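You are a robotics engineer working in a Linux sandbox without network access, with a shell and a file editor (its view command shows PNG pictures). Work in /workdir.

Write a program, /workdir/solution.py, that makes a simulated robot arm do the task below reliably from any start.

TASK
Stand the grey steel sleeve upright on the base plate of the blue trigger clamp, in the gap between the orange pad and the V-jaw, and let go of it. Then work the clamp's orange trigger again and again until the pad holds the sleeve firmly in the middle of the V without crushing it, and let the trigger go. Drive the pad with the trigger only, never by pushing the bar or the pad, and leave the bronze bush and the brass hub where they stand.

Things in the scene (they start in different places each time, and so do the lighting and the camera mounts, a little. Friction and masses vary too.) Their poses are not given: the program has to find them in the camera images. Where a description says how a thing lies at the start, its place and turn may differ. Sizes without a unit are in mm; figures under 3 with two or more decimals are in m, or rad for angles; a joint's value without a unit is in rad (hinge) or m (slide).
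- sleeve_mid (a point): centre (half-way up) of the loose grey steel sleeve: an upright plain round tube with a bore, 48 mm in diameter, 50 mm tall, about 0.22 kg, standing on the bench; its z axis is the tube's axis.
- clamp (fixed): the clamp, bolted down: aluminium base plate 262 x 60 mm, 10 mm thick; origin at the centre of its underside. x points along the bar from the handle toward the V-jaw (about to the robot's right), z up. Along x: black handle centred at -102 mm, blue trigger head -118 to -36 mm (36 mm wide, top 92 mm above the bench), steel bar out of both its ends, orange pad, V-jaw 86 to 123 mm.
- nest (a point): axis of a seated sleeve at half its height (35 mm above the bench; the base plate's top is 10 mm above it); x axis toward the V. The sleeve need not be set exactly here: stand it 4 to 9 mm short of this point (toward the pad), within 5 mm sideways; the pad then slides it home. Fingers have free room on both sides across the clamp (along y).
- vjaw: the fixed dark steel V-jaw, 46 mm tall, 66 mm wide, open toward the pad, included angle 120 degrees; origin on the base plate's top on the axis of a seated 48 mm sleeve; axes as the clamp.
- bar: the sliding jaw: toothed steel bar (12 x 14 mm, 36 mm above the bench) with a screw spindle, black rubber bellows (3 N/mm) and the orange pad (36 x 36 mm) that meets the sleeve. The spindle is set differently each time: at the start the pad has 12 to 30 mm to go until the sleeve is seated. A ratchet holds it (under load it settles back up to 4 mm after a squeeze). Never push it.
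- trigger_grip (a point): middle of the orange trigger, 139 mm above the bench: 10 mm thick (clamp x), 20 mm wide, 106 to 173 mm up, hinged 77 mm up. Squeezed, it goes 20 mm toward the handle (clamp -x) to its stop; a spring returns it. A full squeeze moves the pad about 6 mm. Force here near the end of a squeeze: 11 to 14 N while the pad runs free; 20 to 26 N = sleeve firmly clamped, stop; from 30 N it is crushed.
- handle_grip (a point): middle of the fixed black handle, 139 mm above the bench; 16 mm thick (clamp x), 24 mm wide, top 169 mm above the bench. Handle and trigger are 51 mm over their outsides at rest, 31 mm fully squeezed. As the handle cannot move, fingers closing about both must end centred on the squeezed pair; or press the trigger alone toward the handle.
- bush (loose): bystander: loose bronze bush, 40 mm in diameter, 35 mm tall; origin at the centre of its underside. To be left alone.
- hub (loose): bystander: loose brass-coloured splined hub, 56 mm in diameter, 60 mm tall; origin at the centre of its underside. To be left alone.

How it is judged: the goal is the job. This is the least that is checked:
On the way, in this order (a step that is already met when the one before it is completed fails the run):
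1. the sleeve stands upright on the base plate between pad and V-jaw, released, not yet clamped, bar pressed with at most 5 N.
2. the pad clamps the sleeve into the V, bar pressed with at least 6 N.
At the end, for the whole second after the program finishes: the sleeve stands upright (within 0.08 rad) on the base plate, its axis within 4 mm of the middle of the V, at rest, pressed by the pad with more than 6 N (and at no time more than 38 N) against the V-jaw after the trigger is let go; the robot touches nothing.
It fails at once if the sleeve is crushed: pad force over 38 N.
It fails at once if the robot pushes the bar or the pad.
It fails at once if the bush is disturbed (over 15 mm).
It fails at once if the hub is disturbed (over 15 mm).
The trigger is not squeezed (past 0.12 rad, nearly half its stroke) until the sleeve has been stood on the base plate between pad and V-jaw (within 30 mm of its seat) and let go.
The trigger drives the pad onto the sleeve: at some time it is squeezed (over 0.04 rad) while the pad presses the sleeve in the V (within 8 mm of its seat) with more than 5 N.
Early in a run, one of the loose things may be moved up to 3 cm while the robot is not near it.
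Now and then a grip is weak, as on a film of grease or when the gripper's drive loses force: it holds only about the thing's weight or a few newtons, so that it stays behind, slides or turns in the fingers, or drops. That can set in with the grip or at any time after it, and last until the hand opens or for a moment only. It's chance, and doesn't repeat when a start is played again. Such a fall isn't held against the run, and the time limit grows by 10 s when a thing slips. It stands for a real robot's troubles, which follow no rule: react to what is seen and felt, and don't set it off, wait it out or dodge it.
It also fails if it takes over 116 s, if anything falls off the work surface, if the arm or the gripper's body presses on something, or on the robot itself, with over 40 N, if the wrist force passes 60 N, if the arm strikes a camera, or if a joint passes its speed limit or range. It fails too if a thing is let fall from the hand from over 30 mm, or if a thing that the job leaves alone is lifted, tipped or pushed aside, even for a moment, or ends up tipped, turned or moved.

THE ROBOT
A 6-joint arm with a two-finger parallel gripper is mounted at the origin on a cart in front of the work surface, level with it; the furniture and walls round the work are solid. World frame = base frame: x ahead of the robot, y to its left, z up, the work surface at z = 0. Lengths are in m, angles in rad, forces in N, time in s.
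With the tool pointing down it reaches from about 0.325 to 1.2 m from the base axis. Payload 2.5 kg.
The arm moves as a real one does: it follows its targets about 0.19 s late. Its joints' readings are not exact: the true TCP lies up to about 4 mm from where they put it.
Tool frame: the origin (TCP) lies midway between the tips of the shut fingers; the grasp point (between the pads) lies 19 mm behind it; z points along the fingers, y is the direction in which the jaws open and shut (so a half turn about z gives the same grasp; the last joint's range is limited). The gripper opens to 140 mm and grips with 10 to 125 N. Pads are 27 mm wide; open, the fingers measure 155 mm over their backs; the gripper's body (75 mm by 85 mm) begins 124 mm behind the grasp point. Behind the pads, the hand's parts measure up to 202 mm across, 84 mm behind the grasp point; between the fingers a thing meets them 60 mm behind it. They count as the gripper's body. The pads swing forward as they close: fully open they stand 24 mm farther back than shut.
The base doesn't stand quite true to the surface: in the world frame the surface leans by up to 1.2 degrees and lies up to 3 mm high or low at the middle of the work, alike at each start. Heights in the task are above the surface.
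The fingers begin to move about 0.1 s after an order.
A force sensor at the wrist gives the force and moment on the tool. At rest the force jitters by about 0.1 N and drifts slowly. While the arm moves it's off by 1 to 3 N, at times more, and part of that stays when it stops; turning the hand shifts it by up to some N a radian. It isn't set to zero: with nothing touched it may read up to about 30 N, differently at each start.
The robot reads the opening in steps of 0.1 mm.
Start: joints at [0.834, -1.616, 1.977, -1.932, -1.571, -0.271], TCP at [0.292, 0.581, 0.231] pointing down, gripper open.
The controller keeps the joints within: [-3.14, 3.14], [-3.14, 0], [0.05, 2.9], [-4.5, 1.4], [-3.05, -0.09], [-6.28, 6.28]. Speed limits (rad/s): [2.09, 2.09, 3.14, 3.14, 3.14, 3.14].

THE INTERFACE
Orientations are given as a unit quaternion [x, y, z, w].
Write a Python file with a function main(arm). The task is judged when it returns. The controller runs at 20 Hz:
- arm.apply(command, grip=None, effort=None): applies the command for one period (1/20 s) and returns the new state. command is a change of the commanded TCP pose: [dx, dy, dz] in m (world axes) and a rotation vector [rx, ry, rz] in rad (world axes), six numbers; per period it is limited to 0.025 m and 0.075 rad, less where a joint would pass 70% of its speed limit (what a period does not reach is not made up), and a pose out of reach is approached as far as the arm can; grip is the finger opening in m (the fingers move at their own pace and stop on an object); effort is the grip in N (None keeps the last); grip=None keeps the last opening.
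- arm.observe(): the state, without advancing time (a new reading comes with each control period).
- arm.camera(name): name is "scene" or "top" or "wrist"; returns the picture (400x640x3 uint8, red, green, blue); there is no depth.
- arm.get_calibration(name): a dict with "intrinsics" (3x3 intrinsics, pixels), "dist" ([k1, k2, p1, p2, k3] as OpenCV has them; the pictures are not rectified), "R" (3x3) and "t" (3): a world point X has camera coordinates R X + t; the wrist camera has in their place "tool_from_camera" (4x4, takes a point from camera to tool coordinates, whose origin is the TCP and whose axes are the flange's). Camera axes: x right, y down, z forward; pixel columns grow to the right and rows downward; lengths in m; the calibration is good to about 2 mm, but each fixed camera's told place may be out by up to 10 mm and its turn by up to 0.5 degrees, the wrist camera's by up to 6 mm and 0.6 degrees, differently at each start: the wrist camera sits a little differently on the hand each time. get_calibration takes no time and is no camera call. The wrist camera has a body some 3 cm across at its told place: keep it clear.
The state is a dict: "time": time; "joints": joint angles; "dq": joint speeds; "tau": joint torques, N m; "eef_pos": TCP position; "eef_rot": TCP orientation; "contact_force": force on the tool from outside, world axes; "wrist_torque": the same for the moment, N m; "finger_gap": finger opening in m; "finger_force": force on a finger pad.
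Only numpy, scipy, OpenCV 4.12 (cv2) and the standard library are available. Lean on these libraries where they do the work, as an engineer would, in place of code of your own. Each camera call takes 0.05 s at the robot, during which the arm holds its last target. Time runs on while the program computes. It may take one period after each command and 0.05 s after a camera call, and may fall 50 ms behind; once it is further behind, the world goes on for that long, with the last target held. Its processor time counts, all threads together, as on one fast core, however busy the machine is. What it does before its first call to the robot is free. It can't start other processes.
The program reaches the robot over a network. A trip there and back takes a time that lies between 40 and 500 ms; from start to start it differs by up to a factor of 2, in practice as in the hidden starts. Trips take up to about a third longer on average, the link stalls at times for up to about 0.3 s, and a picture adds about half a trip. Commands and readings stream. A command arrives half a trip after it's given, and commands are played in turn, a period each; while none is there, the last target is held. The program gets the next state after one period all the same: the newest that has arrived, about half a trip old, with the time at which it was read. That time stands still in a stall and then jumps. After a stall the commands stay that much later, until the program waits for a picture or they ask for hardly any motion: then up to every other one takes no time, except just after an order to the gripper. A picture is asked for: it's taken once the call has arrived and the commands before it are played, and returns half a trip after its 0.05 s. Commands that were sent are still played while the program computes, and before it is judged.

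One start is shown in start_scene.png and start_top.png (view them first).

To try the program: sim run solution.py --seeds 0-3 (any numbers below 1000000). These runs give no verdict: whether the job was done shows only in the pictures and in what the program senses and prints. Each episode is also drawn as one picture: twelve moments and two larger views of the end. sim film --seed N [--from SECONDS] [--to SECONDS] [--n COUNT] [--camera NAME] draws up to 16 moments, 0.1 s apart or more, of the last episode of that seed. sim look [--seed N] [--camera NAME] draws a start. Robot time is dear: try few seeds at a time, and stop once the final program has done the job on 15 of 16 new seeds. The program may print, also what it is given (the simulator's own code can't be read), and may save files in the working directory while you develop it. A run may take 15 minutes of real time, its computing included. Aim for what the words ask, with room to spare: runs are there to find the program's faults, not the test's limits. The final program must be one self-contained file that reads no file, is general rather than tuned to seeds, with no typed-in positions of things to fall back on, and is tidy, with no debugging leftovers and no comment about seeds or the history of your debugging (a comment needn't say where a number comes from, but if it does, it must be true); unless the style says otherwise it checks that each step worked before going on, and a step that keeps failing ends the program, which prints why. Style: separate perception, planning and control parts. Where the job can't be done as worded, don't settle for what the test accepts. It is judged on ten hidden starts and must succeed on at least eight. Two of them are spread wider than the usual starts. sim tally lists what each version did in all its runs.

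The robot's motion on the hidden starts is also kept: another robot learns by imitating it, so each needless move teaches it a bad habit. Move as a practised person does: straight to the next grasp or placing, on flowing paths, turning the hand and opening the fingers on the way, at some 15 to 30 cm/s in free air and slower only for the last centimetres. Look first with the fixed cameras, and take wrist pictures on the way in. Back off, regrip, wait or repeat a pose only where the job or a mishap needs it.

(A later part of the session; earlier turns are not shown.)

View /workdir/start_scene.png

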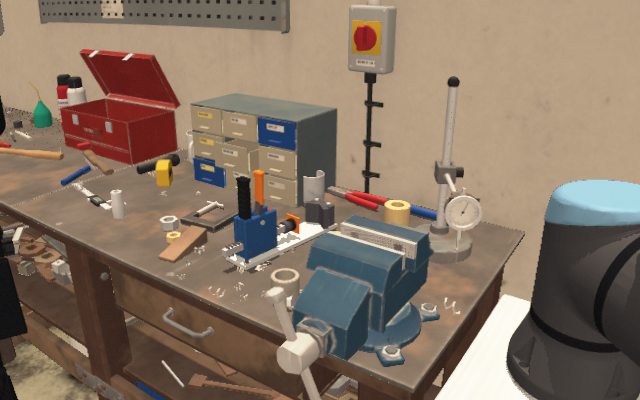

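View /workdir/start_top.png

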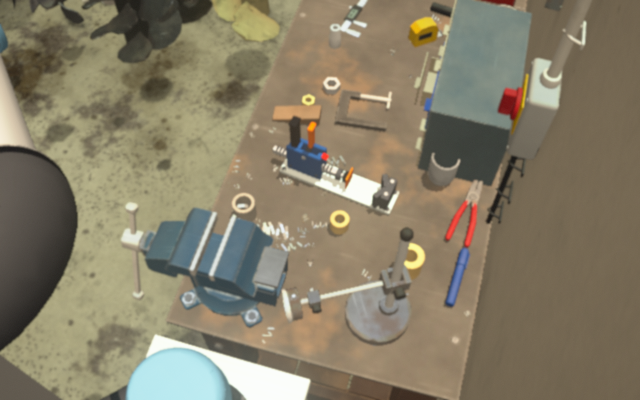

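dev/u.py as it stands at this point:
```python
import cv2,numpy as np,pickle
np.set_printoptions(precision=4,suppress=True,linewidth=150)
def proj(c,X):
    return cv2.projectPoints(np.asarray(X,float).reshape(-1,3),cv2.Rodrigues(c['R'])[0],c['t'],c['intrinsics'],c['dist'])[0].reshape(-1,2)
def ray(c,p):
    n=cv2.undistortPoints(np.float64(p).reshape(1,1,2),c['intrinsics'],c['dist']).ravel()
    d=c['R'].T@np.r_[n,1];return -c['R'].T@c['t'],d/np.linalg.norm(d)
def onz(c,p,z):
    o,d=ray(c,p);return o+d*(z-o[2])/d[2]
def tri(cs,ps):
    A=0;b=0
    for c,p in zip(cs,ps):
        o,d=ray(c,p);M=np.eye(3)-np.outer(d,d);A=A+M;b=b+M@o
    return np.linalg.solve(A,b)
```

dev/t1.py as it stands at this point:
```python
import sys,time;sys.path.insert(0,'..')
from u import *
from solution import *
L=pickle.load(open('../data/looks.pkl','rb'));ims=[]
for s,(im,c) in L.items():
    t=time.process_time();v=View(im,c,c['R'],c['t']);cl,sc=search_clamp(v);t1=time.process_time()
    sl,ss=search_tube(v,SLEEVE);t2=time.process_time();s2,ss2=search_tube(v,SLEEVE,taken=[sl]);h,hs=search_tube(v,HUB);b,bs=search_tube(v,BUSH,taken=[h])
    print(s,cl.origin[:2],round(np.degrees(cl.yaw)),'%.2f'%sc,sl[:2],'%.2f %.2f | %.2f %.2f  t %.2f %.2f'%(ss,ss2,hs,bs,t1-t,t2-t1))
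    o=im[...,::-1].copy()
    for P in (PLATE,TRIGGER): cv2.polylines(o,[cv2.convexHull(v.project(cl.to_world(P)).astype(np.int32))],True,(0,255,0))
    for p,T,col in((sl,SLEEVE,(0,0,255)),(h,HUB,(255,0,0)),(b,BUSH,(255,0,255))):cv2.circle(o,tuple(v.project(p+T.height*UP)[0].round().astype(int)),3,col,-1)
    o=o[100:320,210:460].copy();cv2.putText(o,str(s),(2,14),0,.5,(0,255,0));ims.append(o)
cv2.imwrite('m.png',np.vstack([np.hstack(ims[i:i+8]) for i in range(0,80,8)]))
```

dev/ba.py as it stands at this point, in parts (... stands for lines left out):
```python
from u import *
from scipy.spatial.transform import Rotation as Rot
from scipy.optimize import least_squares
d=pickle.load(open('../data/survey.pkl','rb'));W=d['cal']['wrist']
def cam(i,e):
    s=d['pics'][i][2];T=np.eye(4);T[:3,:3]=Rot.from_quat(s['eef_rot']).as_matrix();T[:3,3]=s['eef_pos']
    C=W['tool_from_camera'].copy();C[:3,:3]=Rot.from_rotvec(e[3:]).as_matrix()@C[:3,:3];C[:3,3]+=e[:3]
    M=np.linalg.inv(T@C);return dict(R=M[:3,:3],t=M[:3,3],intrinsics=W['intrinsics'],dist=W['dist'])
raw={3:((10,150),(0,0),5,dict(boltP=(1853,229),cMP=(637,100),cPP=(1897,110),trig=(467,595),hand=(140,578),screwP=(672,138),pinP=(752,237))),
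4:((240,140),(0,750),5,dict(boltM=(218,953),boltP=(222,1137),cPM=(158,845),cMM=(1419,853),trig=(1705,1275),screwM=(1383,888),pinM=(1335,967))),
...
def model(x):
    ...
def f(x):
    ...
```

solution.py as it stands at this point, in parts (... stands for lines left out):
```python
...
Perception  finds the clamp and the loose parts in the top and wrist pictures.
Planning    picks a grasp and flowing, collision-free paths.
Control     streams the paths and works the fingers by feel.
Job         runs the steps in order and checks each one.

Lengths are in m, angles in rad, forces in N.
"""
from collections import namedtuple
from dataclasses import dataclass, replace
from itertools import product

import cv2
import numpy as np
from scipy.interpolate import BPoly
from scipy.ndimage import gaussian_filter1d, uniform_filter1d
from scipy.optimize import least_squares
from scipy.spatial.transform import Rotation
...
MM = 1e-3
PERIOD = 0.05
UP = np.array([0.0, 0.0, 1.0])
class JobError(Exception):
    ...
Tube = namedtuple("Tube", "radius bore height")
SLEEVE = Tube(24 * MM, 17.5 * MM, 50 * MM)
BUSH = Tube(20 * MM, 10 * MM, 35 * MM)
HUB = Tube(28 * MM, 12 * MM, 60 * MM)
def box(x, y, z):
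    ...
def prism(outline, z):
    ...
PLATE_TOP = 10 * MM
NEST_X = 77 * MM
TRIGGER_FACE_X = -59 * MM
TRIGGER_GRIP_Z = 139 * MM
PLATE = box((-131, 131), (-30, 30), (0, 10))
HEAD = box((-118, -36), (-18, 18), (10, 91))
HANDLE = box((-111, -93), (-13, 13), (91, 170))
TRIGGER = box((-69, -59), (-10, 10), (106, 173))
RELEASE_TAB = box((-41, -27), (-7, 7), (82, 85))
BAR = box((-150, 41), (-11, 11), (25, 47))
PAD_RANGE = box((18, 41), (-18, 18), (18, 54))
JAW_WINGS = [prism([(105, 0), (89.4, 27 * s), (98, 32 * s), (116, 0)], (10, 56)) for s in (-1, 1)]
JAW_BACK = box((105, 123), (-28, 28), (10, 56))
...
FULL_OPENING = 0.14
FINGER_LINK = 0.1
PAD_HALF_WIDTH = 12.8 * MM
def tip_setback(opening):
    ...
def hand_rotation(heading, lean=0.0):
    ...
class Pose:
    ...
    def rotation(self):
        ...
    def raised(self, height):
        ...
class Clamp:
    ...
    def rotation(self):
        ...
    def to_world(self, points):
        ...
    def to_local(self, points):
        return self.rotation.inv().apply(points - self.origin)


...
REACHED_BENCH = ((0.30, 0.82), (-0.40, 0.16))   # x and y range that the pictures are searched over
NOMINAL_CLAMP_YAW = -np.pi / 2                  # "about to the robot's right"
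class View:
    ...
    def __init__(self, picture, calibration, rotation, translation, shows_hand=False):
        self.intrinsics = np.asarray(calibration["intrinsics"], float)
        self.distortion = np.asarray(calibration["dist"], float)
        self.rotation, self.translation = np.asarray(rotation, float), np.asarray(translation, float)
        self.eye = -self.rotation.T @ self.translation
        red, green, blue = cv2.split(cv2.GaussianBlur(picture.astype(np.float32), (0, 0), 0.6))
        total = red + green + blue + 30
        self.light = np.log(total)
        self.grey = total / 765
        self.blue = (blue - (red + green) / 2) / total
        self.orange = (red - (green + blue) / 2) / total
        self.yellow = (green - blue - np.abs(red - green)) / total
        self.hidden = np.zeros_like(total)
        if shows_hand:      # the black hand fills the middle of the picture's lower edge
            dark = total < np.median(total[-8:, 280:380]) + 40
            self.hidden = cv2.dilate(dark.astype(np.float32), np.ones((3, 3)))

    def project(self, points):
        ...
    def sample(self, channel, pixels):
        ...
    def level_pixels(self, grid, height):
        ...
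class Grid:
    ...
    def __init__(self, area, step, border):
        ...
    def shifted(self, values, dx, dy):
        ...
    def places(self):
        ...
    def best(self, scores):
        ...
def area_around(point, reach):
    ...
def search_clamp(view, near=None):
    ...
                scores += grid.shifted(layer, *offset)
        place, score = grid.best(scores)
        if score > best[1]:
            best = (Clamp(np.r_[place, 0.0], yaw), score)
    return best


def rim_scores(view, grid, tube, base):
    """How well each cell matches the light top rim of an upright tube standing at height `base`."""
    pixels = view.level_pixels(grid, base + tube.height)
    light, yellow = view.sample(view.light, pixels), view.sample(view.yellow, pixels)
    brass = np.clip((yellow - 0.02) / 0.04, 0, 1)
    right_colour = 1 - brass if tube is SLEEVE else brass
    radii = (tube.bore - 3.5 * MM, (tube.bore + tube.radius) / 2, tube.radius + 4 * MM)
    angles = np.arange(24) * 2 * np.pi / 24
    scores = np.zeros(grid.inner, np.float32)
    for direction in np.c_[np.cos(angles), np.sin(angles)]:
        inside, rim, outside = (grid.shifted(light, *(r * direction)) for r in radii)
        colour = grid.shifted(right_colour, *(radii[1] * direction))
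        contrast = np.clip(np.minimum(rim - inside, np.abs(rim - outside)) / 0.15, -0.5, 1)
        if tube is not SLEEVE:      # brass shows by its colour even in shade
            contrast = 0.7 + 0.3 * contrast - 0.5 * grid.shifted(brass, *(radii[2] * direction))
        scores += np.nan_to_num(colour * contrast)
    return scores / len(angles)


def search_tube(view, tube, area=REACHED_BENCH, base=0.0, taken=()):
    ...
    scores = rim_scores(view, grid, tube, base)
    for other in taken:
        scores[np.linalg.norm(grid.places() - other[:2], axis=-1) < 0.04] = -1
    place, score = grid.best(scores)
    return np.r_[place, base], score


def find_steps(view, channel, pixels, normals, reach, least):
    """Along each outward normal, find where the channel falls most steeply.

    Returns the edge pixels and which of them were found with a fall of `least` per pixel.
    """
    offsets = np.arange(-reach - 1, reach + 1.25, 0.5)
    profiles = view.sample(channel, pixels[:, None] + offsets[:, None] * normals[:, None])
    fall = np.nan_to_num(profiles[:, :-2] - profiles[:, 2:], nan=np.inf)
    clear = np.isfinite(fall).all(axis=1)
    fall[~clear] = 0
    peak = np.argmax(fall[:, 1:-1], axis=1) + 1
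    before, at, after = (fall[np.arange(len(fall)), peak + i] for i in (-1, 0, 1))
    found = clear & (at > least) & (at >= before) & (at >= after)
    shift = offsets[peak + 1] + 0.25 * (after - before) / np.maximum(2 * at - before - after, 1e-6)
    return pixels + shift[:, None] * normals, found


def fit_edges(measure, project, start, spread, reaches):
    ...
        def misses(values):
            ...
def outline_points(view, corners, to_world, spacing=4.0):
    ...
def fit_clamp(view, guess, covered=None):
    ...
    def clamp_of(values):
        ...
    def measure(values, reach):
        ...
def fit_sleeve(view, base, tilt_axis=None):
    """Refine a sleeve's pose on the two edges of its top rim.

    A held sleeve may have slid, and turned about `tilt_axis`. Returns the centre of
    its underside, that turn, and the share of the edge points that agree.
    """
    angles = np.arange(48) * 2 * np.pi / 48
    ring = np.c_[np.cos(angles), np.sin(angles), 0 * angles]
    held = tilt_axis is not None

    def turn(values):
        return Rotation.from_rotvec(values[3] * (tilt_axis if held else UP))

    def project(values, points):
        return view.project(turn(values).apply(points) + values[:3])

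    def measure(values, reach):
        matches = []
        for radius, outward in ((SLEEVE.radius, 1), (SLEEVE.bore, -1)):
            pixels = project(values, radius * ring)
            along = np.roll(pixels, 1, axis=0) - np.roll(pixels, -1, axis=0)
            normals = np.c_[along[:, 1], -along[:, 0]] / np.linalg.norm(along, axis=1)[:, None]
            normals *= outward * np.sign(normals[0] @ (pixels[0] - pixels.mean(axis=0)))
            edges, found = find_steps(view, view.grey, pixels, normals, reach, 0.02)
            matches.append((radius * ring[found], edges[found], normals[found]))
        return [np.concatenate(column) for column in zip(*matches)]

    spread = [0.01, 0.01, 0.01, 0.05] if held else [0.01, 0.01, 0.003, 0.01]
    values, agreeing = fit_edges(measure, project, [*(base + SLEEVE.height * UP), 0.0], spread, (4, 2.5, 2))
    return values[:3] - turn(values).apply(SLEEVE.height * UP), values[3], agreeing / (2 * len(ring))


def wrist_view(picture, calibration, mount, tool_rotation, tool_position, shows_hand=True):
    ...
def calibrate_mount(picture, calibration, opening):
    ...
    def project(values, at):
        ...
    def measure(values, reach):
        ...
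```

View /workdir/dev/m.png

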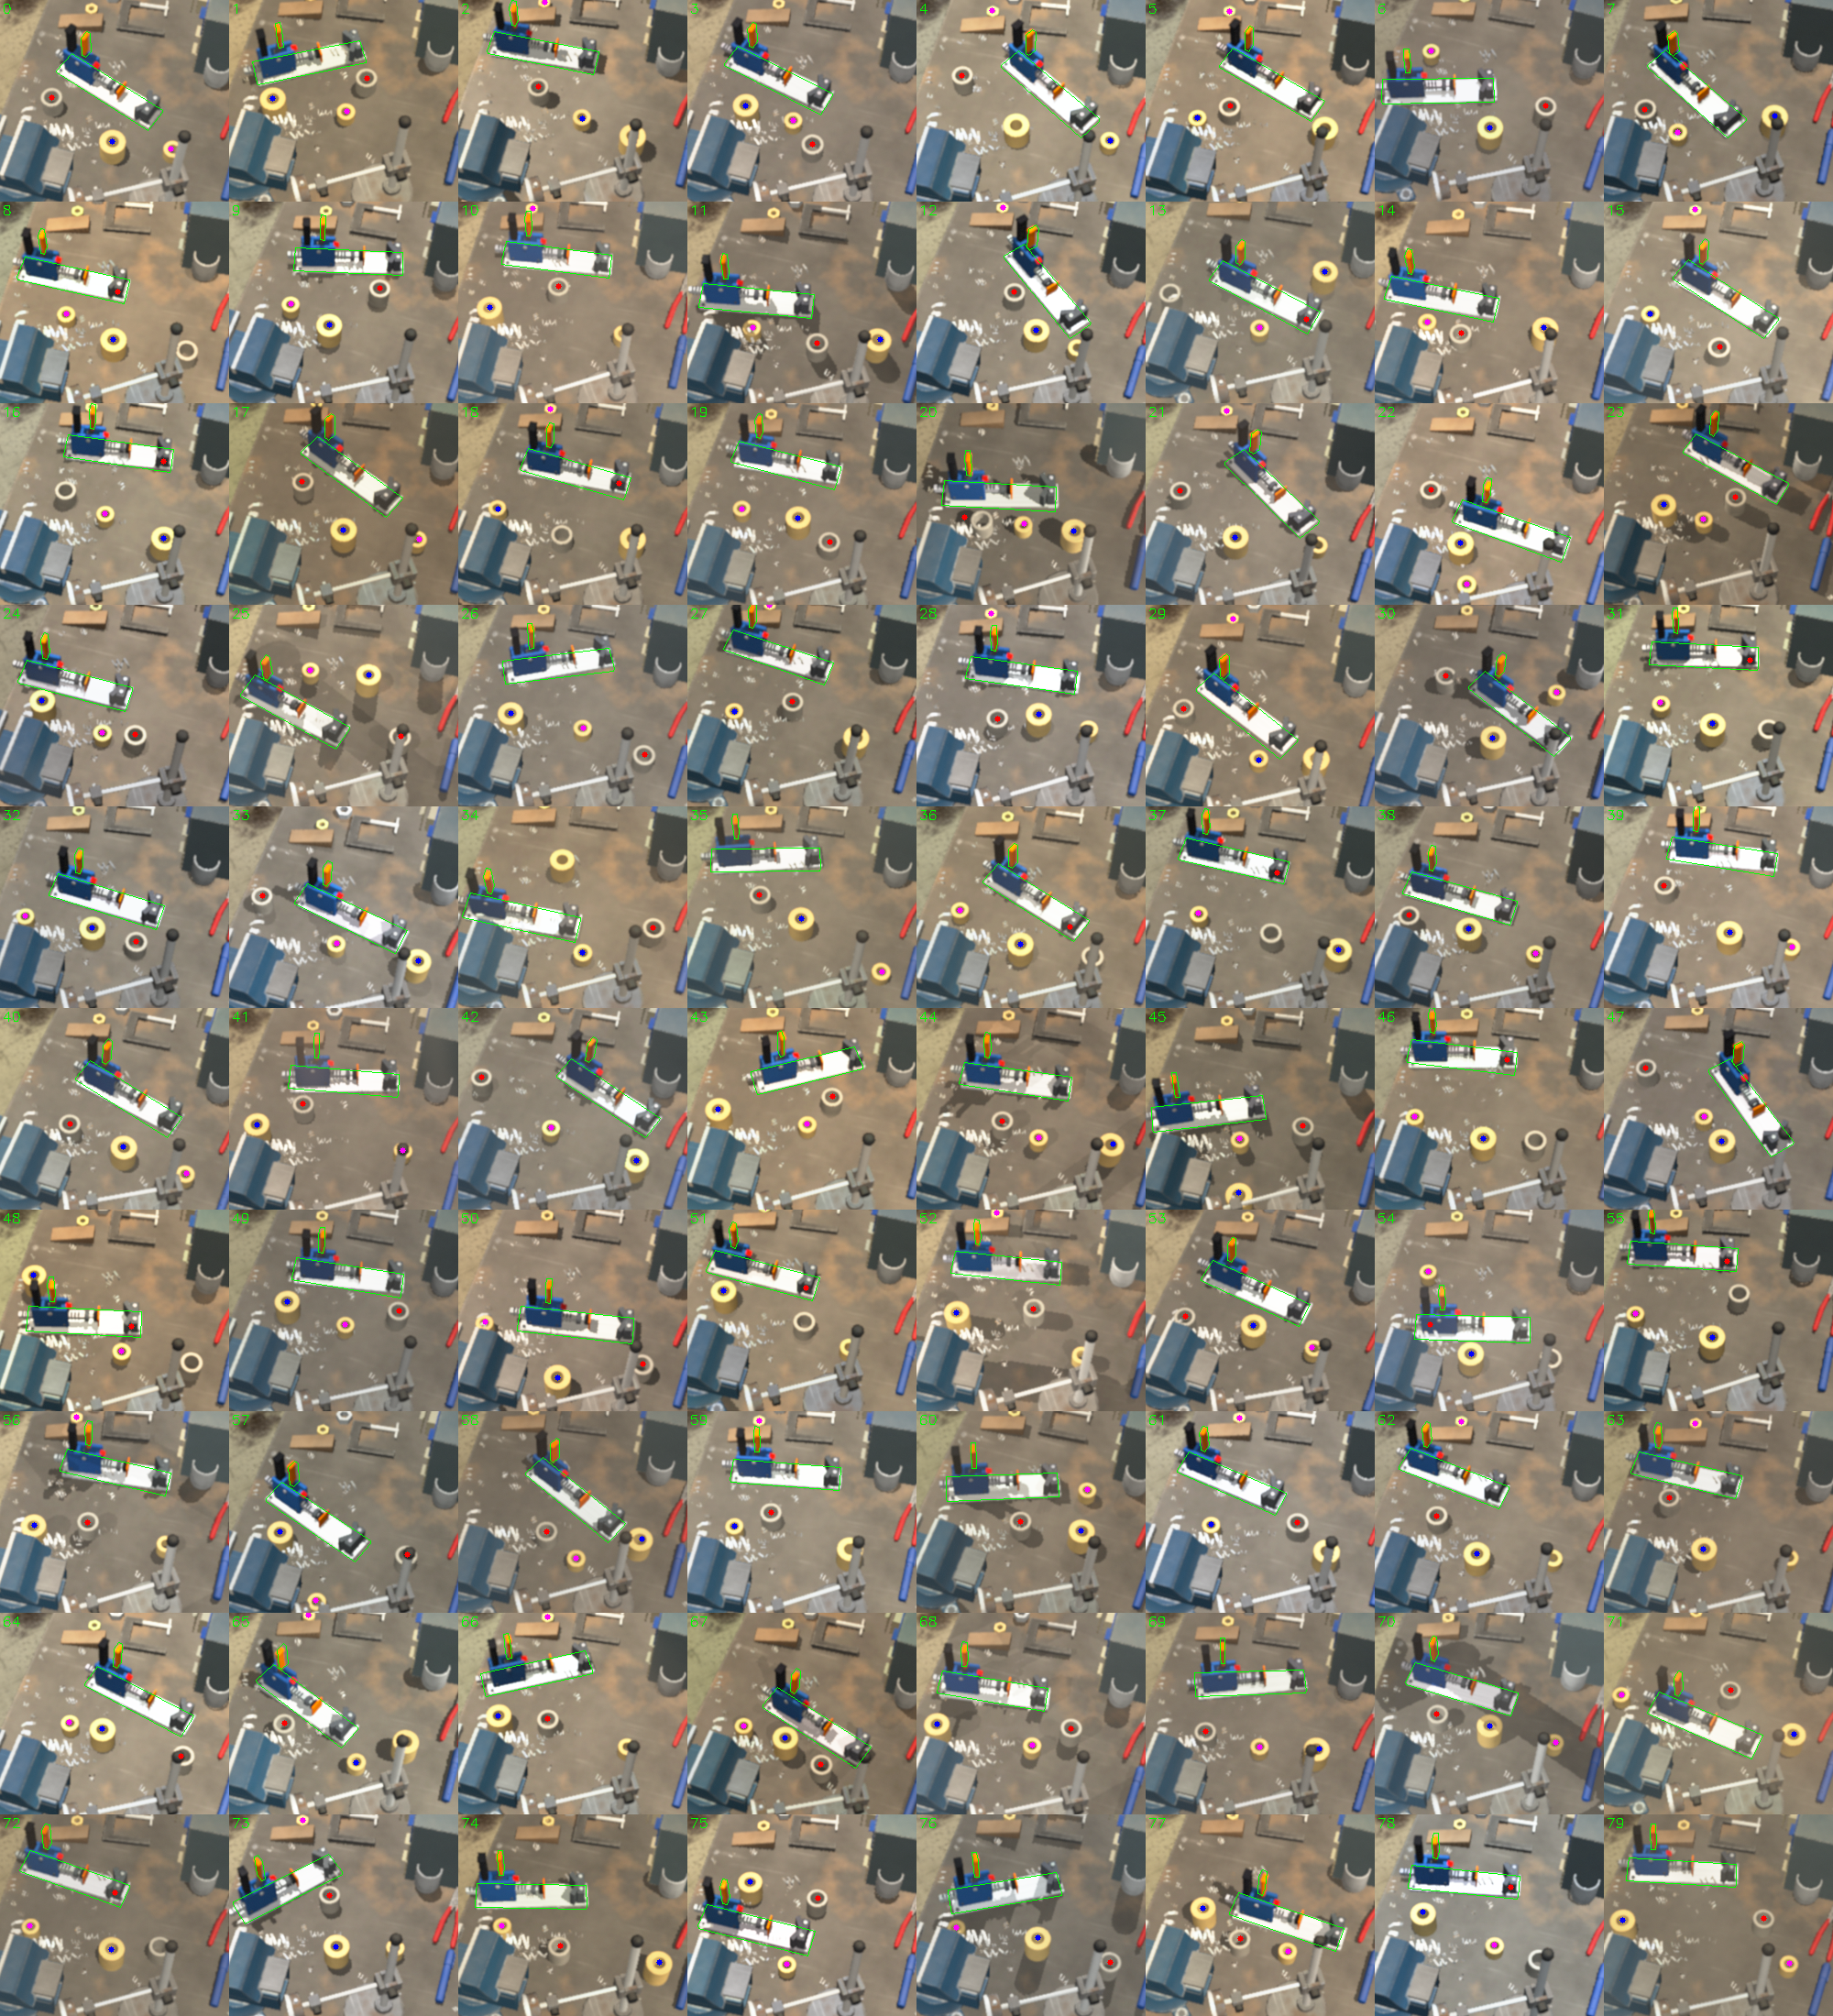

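```bash
cd /workdir/dev; python3 - <<'E'
s=open('../solution.py').read()
a=s.index('def rim_scores');b=s.index('def find_steps')
s=s[:a]+'''def search_sleeve(view, area=REACHED_BENCH, base=0.0, excluded=None):
    """Match the light top rim of a sleeve standing at height `base`.

    `excluded` tells for an array of places where not to look. Returns the centre of the
    sleeve's underside and a score up to 1.
    """
    radii = (SLEEVE_BORE - 3.5 * MM, (SLEEVE_BORE + SLEEVE_RADIUS) / 2, SLEEVE_RADIUS + 4 * MM)
    grid = Grid(area, 1.5 * MM, radii[-1])
    pixels = view.level_pixels(grid, base + SLEEVE_HEIGHT)
    light, steel = view.sample(view.light, pixels), 1 - view.sample(view.brass, pixels)
    scores = np.zeros(grid.inner, np.float32)
    for direction in circle(24)[:, :2]:
        inside, rim, outside = (grid.shifted(light, *(r * direction)) for r in radii)
        against_ground = rim - outside if base < PLATE_TOP / 2 else np.abs(rim - outside)   # the plate is light
        contrast = np.clip(np.minimum(rim - inside, against_ground) / 0.15, -0.3, 1)
        scores += np.nan_to_num(contrast * grid.shifted(steel, *(radii[1] * direction))) / 24
    if excluded is not None:
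        scores[excluded(grid.places())] = -1
    place, score = grid.best(scores)
    return np.r_[place, base], score


def search_brass(view):
    """Where brass-coloured parts stand: the bush, the hub and their like."""
    grid = Grid(REACHED_BENCH, 2 * MM, HUB_RADIUS)
    brass = np.nan_to_num(view.sample(view.brass, view.level_pixels(grid, HUB_HEIGHT / 2)))
    disc = cv2.getStructuringElement(cv2.MORPH_ELLIPSE, (29, 29)).astype(np.float32)
    share = grid.shifted(cv2.filter2D(brass, -1, disc / disc.sum()), 0, 0)
    found = []
    while len(found) < 4:
        place, score = grid.best(share)
        if score < 0.15:
            break
        found.append(np.r_[place, 0.0])
        share[np.linalg.norm(grid.places() - place, axis=-1) < 0.052] = 0
    return found


'''+s[b:]
a=s.index('Tube = ');b=s.index('def box')
s=s[:a]+'''SLEEVE_RADIUS, SLEEVE_BORE, SLEEVE_HEIGHT = 24 * MM, 17.5 * MM, 50 * MM
HUB_RADIUS, HUB_HEIGHT = 28 * MM, 60 * MM


def circle(count):
    """Points round the level unit circle."""
    angles = np.arange(count) * 2 * np.pi / count
    return np.c_[np.cos(angles), np.sin(angles), np.zeros(count)]


'''+s[b:]
s=s.replace('SLEEVE.radius','SLEEVE_RADIUS').replace('SLEEVE.bore','SLEEVE_BORE').replace('SLEEVE.height','SLEEVE_HEIGHT').replace('from collections import namedtuple\n','')
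s=s.replace('''    angles = np.arange(48) * 2 * np.pi / 48
    ring = np.c_[np.cos(angles), np.sin(angles), 0 * angles]
''','''    ring = circle(48)
''')
s=s.replace('''        self.yellow = (green - blue - np.abs(red - green)) / total
''','''        yellow = (green - blue - 0.5 * np.abs(red - green)) / total
        self.brass = np.clip((yellow - np.median(yellow[100:300, 220:420]) - 0.025) / 0.025, 0, 1)
''')
s=s.replace('''        return self.rotation.inv().apply(points - self.origin)
''','''        return (points - self.origin) @ self.rotation.as_matrix()

    def covers(self, places):
        """Whether these x, y places are over the base plate or closer to it than a sleeve can stand."""
        local = self.to_local(np.insert(places, 2, 0.0, axis=-1))
        return np.all(np.abs(local[..., :2]) < PLATE[-1, :2] + SLEEVE_RADIUS / 2, axis=-1)
''')
open('../solution.py','w').write(s)
E
cat > t1.py <<'E'
import sys,time;sys.path.insert(0,'..')
from u import *
from solution import *
L=pickle.load(open('../data/looks.pkl','rb'));ims=[]
for s,(im,c) in L.items():
    t=time.process_time();v=View(im,c,c['R'],c['t']);cl,sc=search_clamp(v);t1=time.process_time()
    sl,ss=search_sleeve(v,excluded=cl.covers);t2=time.process_time();s2,ss2=search_sleeve(v,excluded=lambda p:cl.covers(p)|(np.linalg.norm(p-sl[:2],axis=-1)<.03));B=search_brass(v)
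    print(s,'%.2f %.2f'%(ss,ss2),len(B),end=' | ')
    o=im[...,::-1].copy()
    for p,h,col in[(sl,.05,(0,0,255))]+[(b,.03,(255,0,0)) for b in B]:cv2.circle(o,tuple(v.project(p+h*UP)[0].round().astype(int)),3,col,-1)
    o=o[100:320,210:460].copy();cv2.putText(o,str(s),(2,14),0,.5,(0,255,0));ims.append(o)
cv2.imwrite('m.png',np.vstack([np.hstack(ims[i:i+8]) for i in range(0,80,8)]))
E
python3 t1.py
cat > t2.py <<'E'
import sys,time;sys.path.insert(0,'..')
from u import *
from solution import *
for f in('s1','s0'):
    d=pickle.load(open('../data/%s.pkl'%f,'rb'));W=d['cal']['wrist']
    t=time.process_time();M=calibrate_mount(d['img']['wrist'],W,.14);print(M[:3,3]-W['tool_from_camera'][:3,3],Rotation.from_matrix(M[:3,:3]@W['tool_from_camera'][:3,:3].T).as_rotvec(),time.process_time()-t)
c=d['cal']['top'];cl0,_=search_clamp(View(d['img']['top'],c,c['R'],c['t']))
d=pickle.load(open('../data/survey.pkl','rb'));ims=[]
for im,_,s in d['pics']:
    M2=calibrate_mount(im,W,s['finger_gap'])
    v=wrist_view(im,W,M,Rotation.from_quat(s['eef_rot']),s['eef_pos'])
    t=time.process_time();c1,sc=search_clamp(v,cl0);t1=time.process_time();cl,n=fit_clamp(v,c1);t2=time.process_time()
    sl,ss=search_sleeve(v,excluded=cl.covers);s2,_,sh=fit_sleeve(v,sl);t3=time.process_time()
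    print('%.2f'%sc,cl.to_world([NEST_X,0,.01]),np.degrees([cl.yaw,*cl.tilt]).round(2),n,s2,'%.2f %.2f'%(ss,sh),'t %.2f %.2f %.2f'%(t1-t,t2-t1,t3-t2),None if M2 is None else (M2-M)[:3,3])
    k=2;o=cv2.resize(im[...,::-1],None,fx=k,fy=k,interpolation=cv2.INTER_CUBIC);q=lambda X:np.round(((v.project(X)+.5)*k-.5)*8).astype(np.int32)
    for P in (PLATE[1::2],TRIGGER,HEAD,RELEASE_TAB,*JAW_WINGS): cv2.polylines(o,[cv2.convexHull(q(cl.to_world(P)))],True,(0,255,0),1,16,3)
    for r in(SLEEVE_RADIUS,SLEEVE_BORE):cv2.polylines(o,[q(s2+r*circle(30)+.05*UP)],True,(0,0,255),1,16,3)
    for b in search_brass(v):cv2.polylines(o,[q(b+.028*circle(30)+.03*UP)],True,(255,0,0),1,16,3)
    ims.append(o[:660,140:1140])
cv2.imwrite('m2.png',np.vstack([np.hstack([ims[a],ims[b]]) for a,b in((0,1),(2,3),(4,6))]))
E
echo; python3 t2.py
```

View /workdir/dev/m.png

View /workdir/dev/m2.png

```text
0 1.00 0.34 4 | 1 1.00 0.35 4 | 2 0.99 0.37 4 | 3 1.00 0.37 4 | 4 1.00 0.36 4 | 5 1.00 0.35 4 | 6 1.00 0.38 4 | 7 1.00 0.36 4 | 8 1.00 0.36 4 | 9 1.00 0.38 4 | 10 1.00 0.36 4 | 11 1.00 0.36 4 | 12 1.00 0.39 4 | 13 0.78 0.34 4 | 14 1.00 0.36 4 | 15 1.00 0.40 4 | 16 0.97 0.38 4 | 17 1.00 0.34 4 | 18 1.00 0.36 4 | 19 1.00 0.38 4 | 20 0.74 0.33 4 | 21 1.00 0.40 4 | 22 1.00 0.40 4 | 23 1.00 0.38 4 | 24 1.00 0.38 4 | 25 0.58 0.35 4 | 26 1.00 0.41 4 | 27 1.00 0.35 4 | 28 1.00 0.37 4 | 29 1.00 0.35 4 | 30 0.89 0.38 4 | 31 0.65 0.38 4 | 32 1.00 0.37 4 | 33 1.00 0.41 4 | 34 1.00 0.38 4 | 35 0.99 0.37 4 | 36 0.74 0.36 4 | 37 1.00 0.39 4 | 38 0.94 0.36 4 | 39 0.99 0.40 4 | 40 1.00 0.35 4 | 41 0.98 0.38 4 | 42 1.00 0.35 4 | 43 1.00 0.35 4 | 44 1.00 0.35 4 | 45 1.00 0.39 4 | 46 1.00 0.37 4 | 47 1.00 0.36 4 | 48 1.00 0.46 4 | 49 1.00 0.36 4 | 50 0.71 0.36 4 | 51 1.00 0.38 4 | 52 1.00 0.38 4 | 53 0.91 0.37 4 | 54 0.59 0.38 4 | 55 1.00 0.41 4 | 56 1.00 0.33 4 | 57 0.68 0.39 4 | 58 1.00 0.37 4 | 59 1.00 0.37 4 | 60 1.00 0.39 4 | 61 1.00 0.37 4 | 62 1.00 0.43 4 | 63 0.98 0.36 4 | 64 0.68 0.40 4 | 65 1.00 0.40 4 | 66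 1.00 0.40 4 | 67 1.00 0.43 4 | 68 1.00 0.32 4 | 69 1.00 0.38 4 | 70 1.00 0.35 4 | 71 1.00 0.39 4 | 72 0.69 0.33 4 | 73 1.00 0.39 4 | 74 0.98 0.36 4 | 75 1.00 0.42 4 | 76 0.90 0.32 4 | 77 1.00 0.39 4 | 78 0.48 0.36 4 | 79 1.00 0.40 4 | 
[0.0016 0.0042 0.0013] [-0.0007  0.0001  0.0064] 0.03014412200000005
[ 0.0025 -0.001   0.0022] [-0.0006  0.      0.0089] 0.02351033899999999
0.74 [ 0.5368 -0.1486  0.0097] [-110.02   -0.21    0.11] 75 [ 0.4872  0.0344 -0.0123] 1.00 1.00 t 0.01 0.02 0.03 [-0.0002 -0.0004  0.0007]
0.90 [ 0.538  -0.1492  0.0109] [-109.84   -0.41   -0.22] 158 [ 0.4856  0.038  -0.0133] 1.00 1.00 t 0.01 0.03 0.03 [ 0.     -0.0007 -0.0005]
0.79 [ 0.5386 -0.148   0.0083] [-109.87   -1.62    0.02] 158 [ 0.4889  0.0207 -0.0092] 0.96 0.99 t 0.01 0.02 0.03 [ 0.0001 -0.0006 -0.0002]
0.85 [ 0.5402 -0.1483  0.0131] [-109.56   -1.1     0.28] 140 [0.4914 0.0175 0.    ] 0.46 0.44 t 0.01 0.03 0.03 [-0.0002  0.0001  0.0008]
0.88 [ 0.5383 -0.1498  0.0086] [-110.53   -1.76    0.39] 135 [ 0.4917  0.0225 -0.0127] 1.00 1.00 t 0.01 0.02 0.03 None
0.94 [ 0.5393 -0.1488  0.0113] [-109.74   -0.      0.26] 104 [ 0.4915  0.0197 -0.0129] 1.00 1.00 t 0.01 0.02 0.03 [-0.0002 -0.0007  0.0002]
0.86 [ 0.5393 -0.1496  0.0109] [-109.87   -0.62    0.61] 107 [ 0.491  0.018 -0.012] 1.00 1.00 t 0.01 0.02 0.03 [-0.0003 -0.0007  0.0003]
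0.88 [ 0.538  -0.1488  0.0095] [-109.91   -0.46    0.07] 134 [ 0.4881  0.0177 -0.0099] 1.00 1.00 t 0.01 0.02 0.03 [-0.0003 -0.0004  0.    ]
0.86 [ 0.5398 -0.1474  0.0086] [-109.88   -0.04   -0.06] 97 [ 0.4876  0.0211 -0.0111] 1.00 1.00 t 0.01 0.02 0.03 [ 0.0006 -0.0011 -0.0021]
0.89 [ 0.5393 -0.1475  0.0083] [-109.72    0.06    0.29] 130 [ 0.4894  0.0208 -0.0072] 0.54 0.55 t 0.01 0.02 0.03 [-0.0002 -0.0002  0.0009]
```

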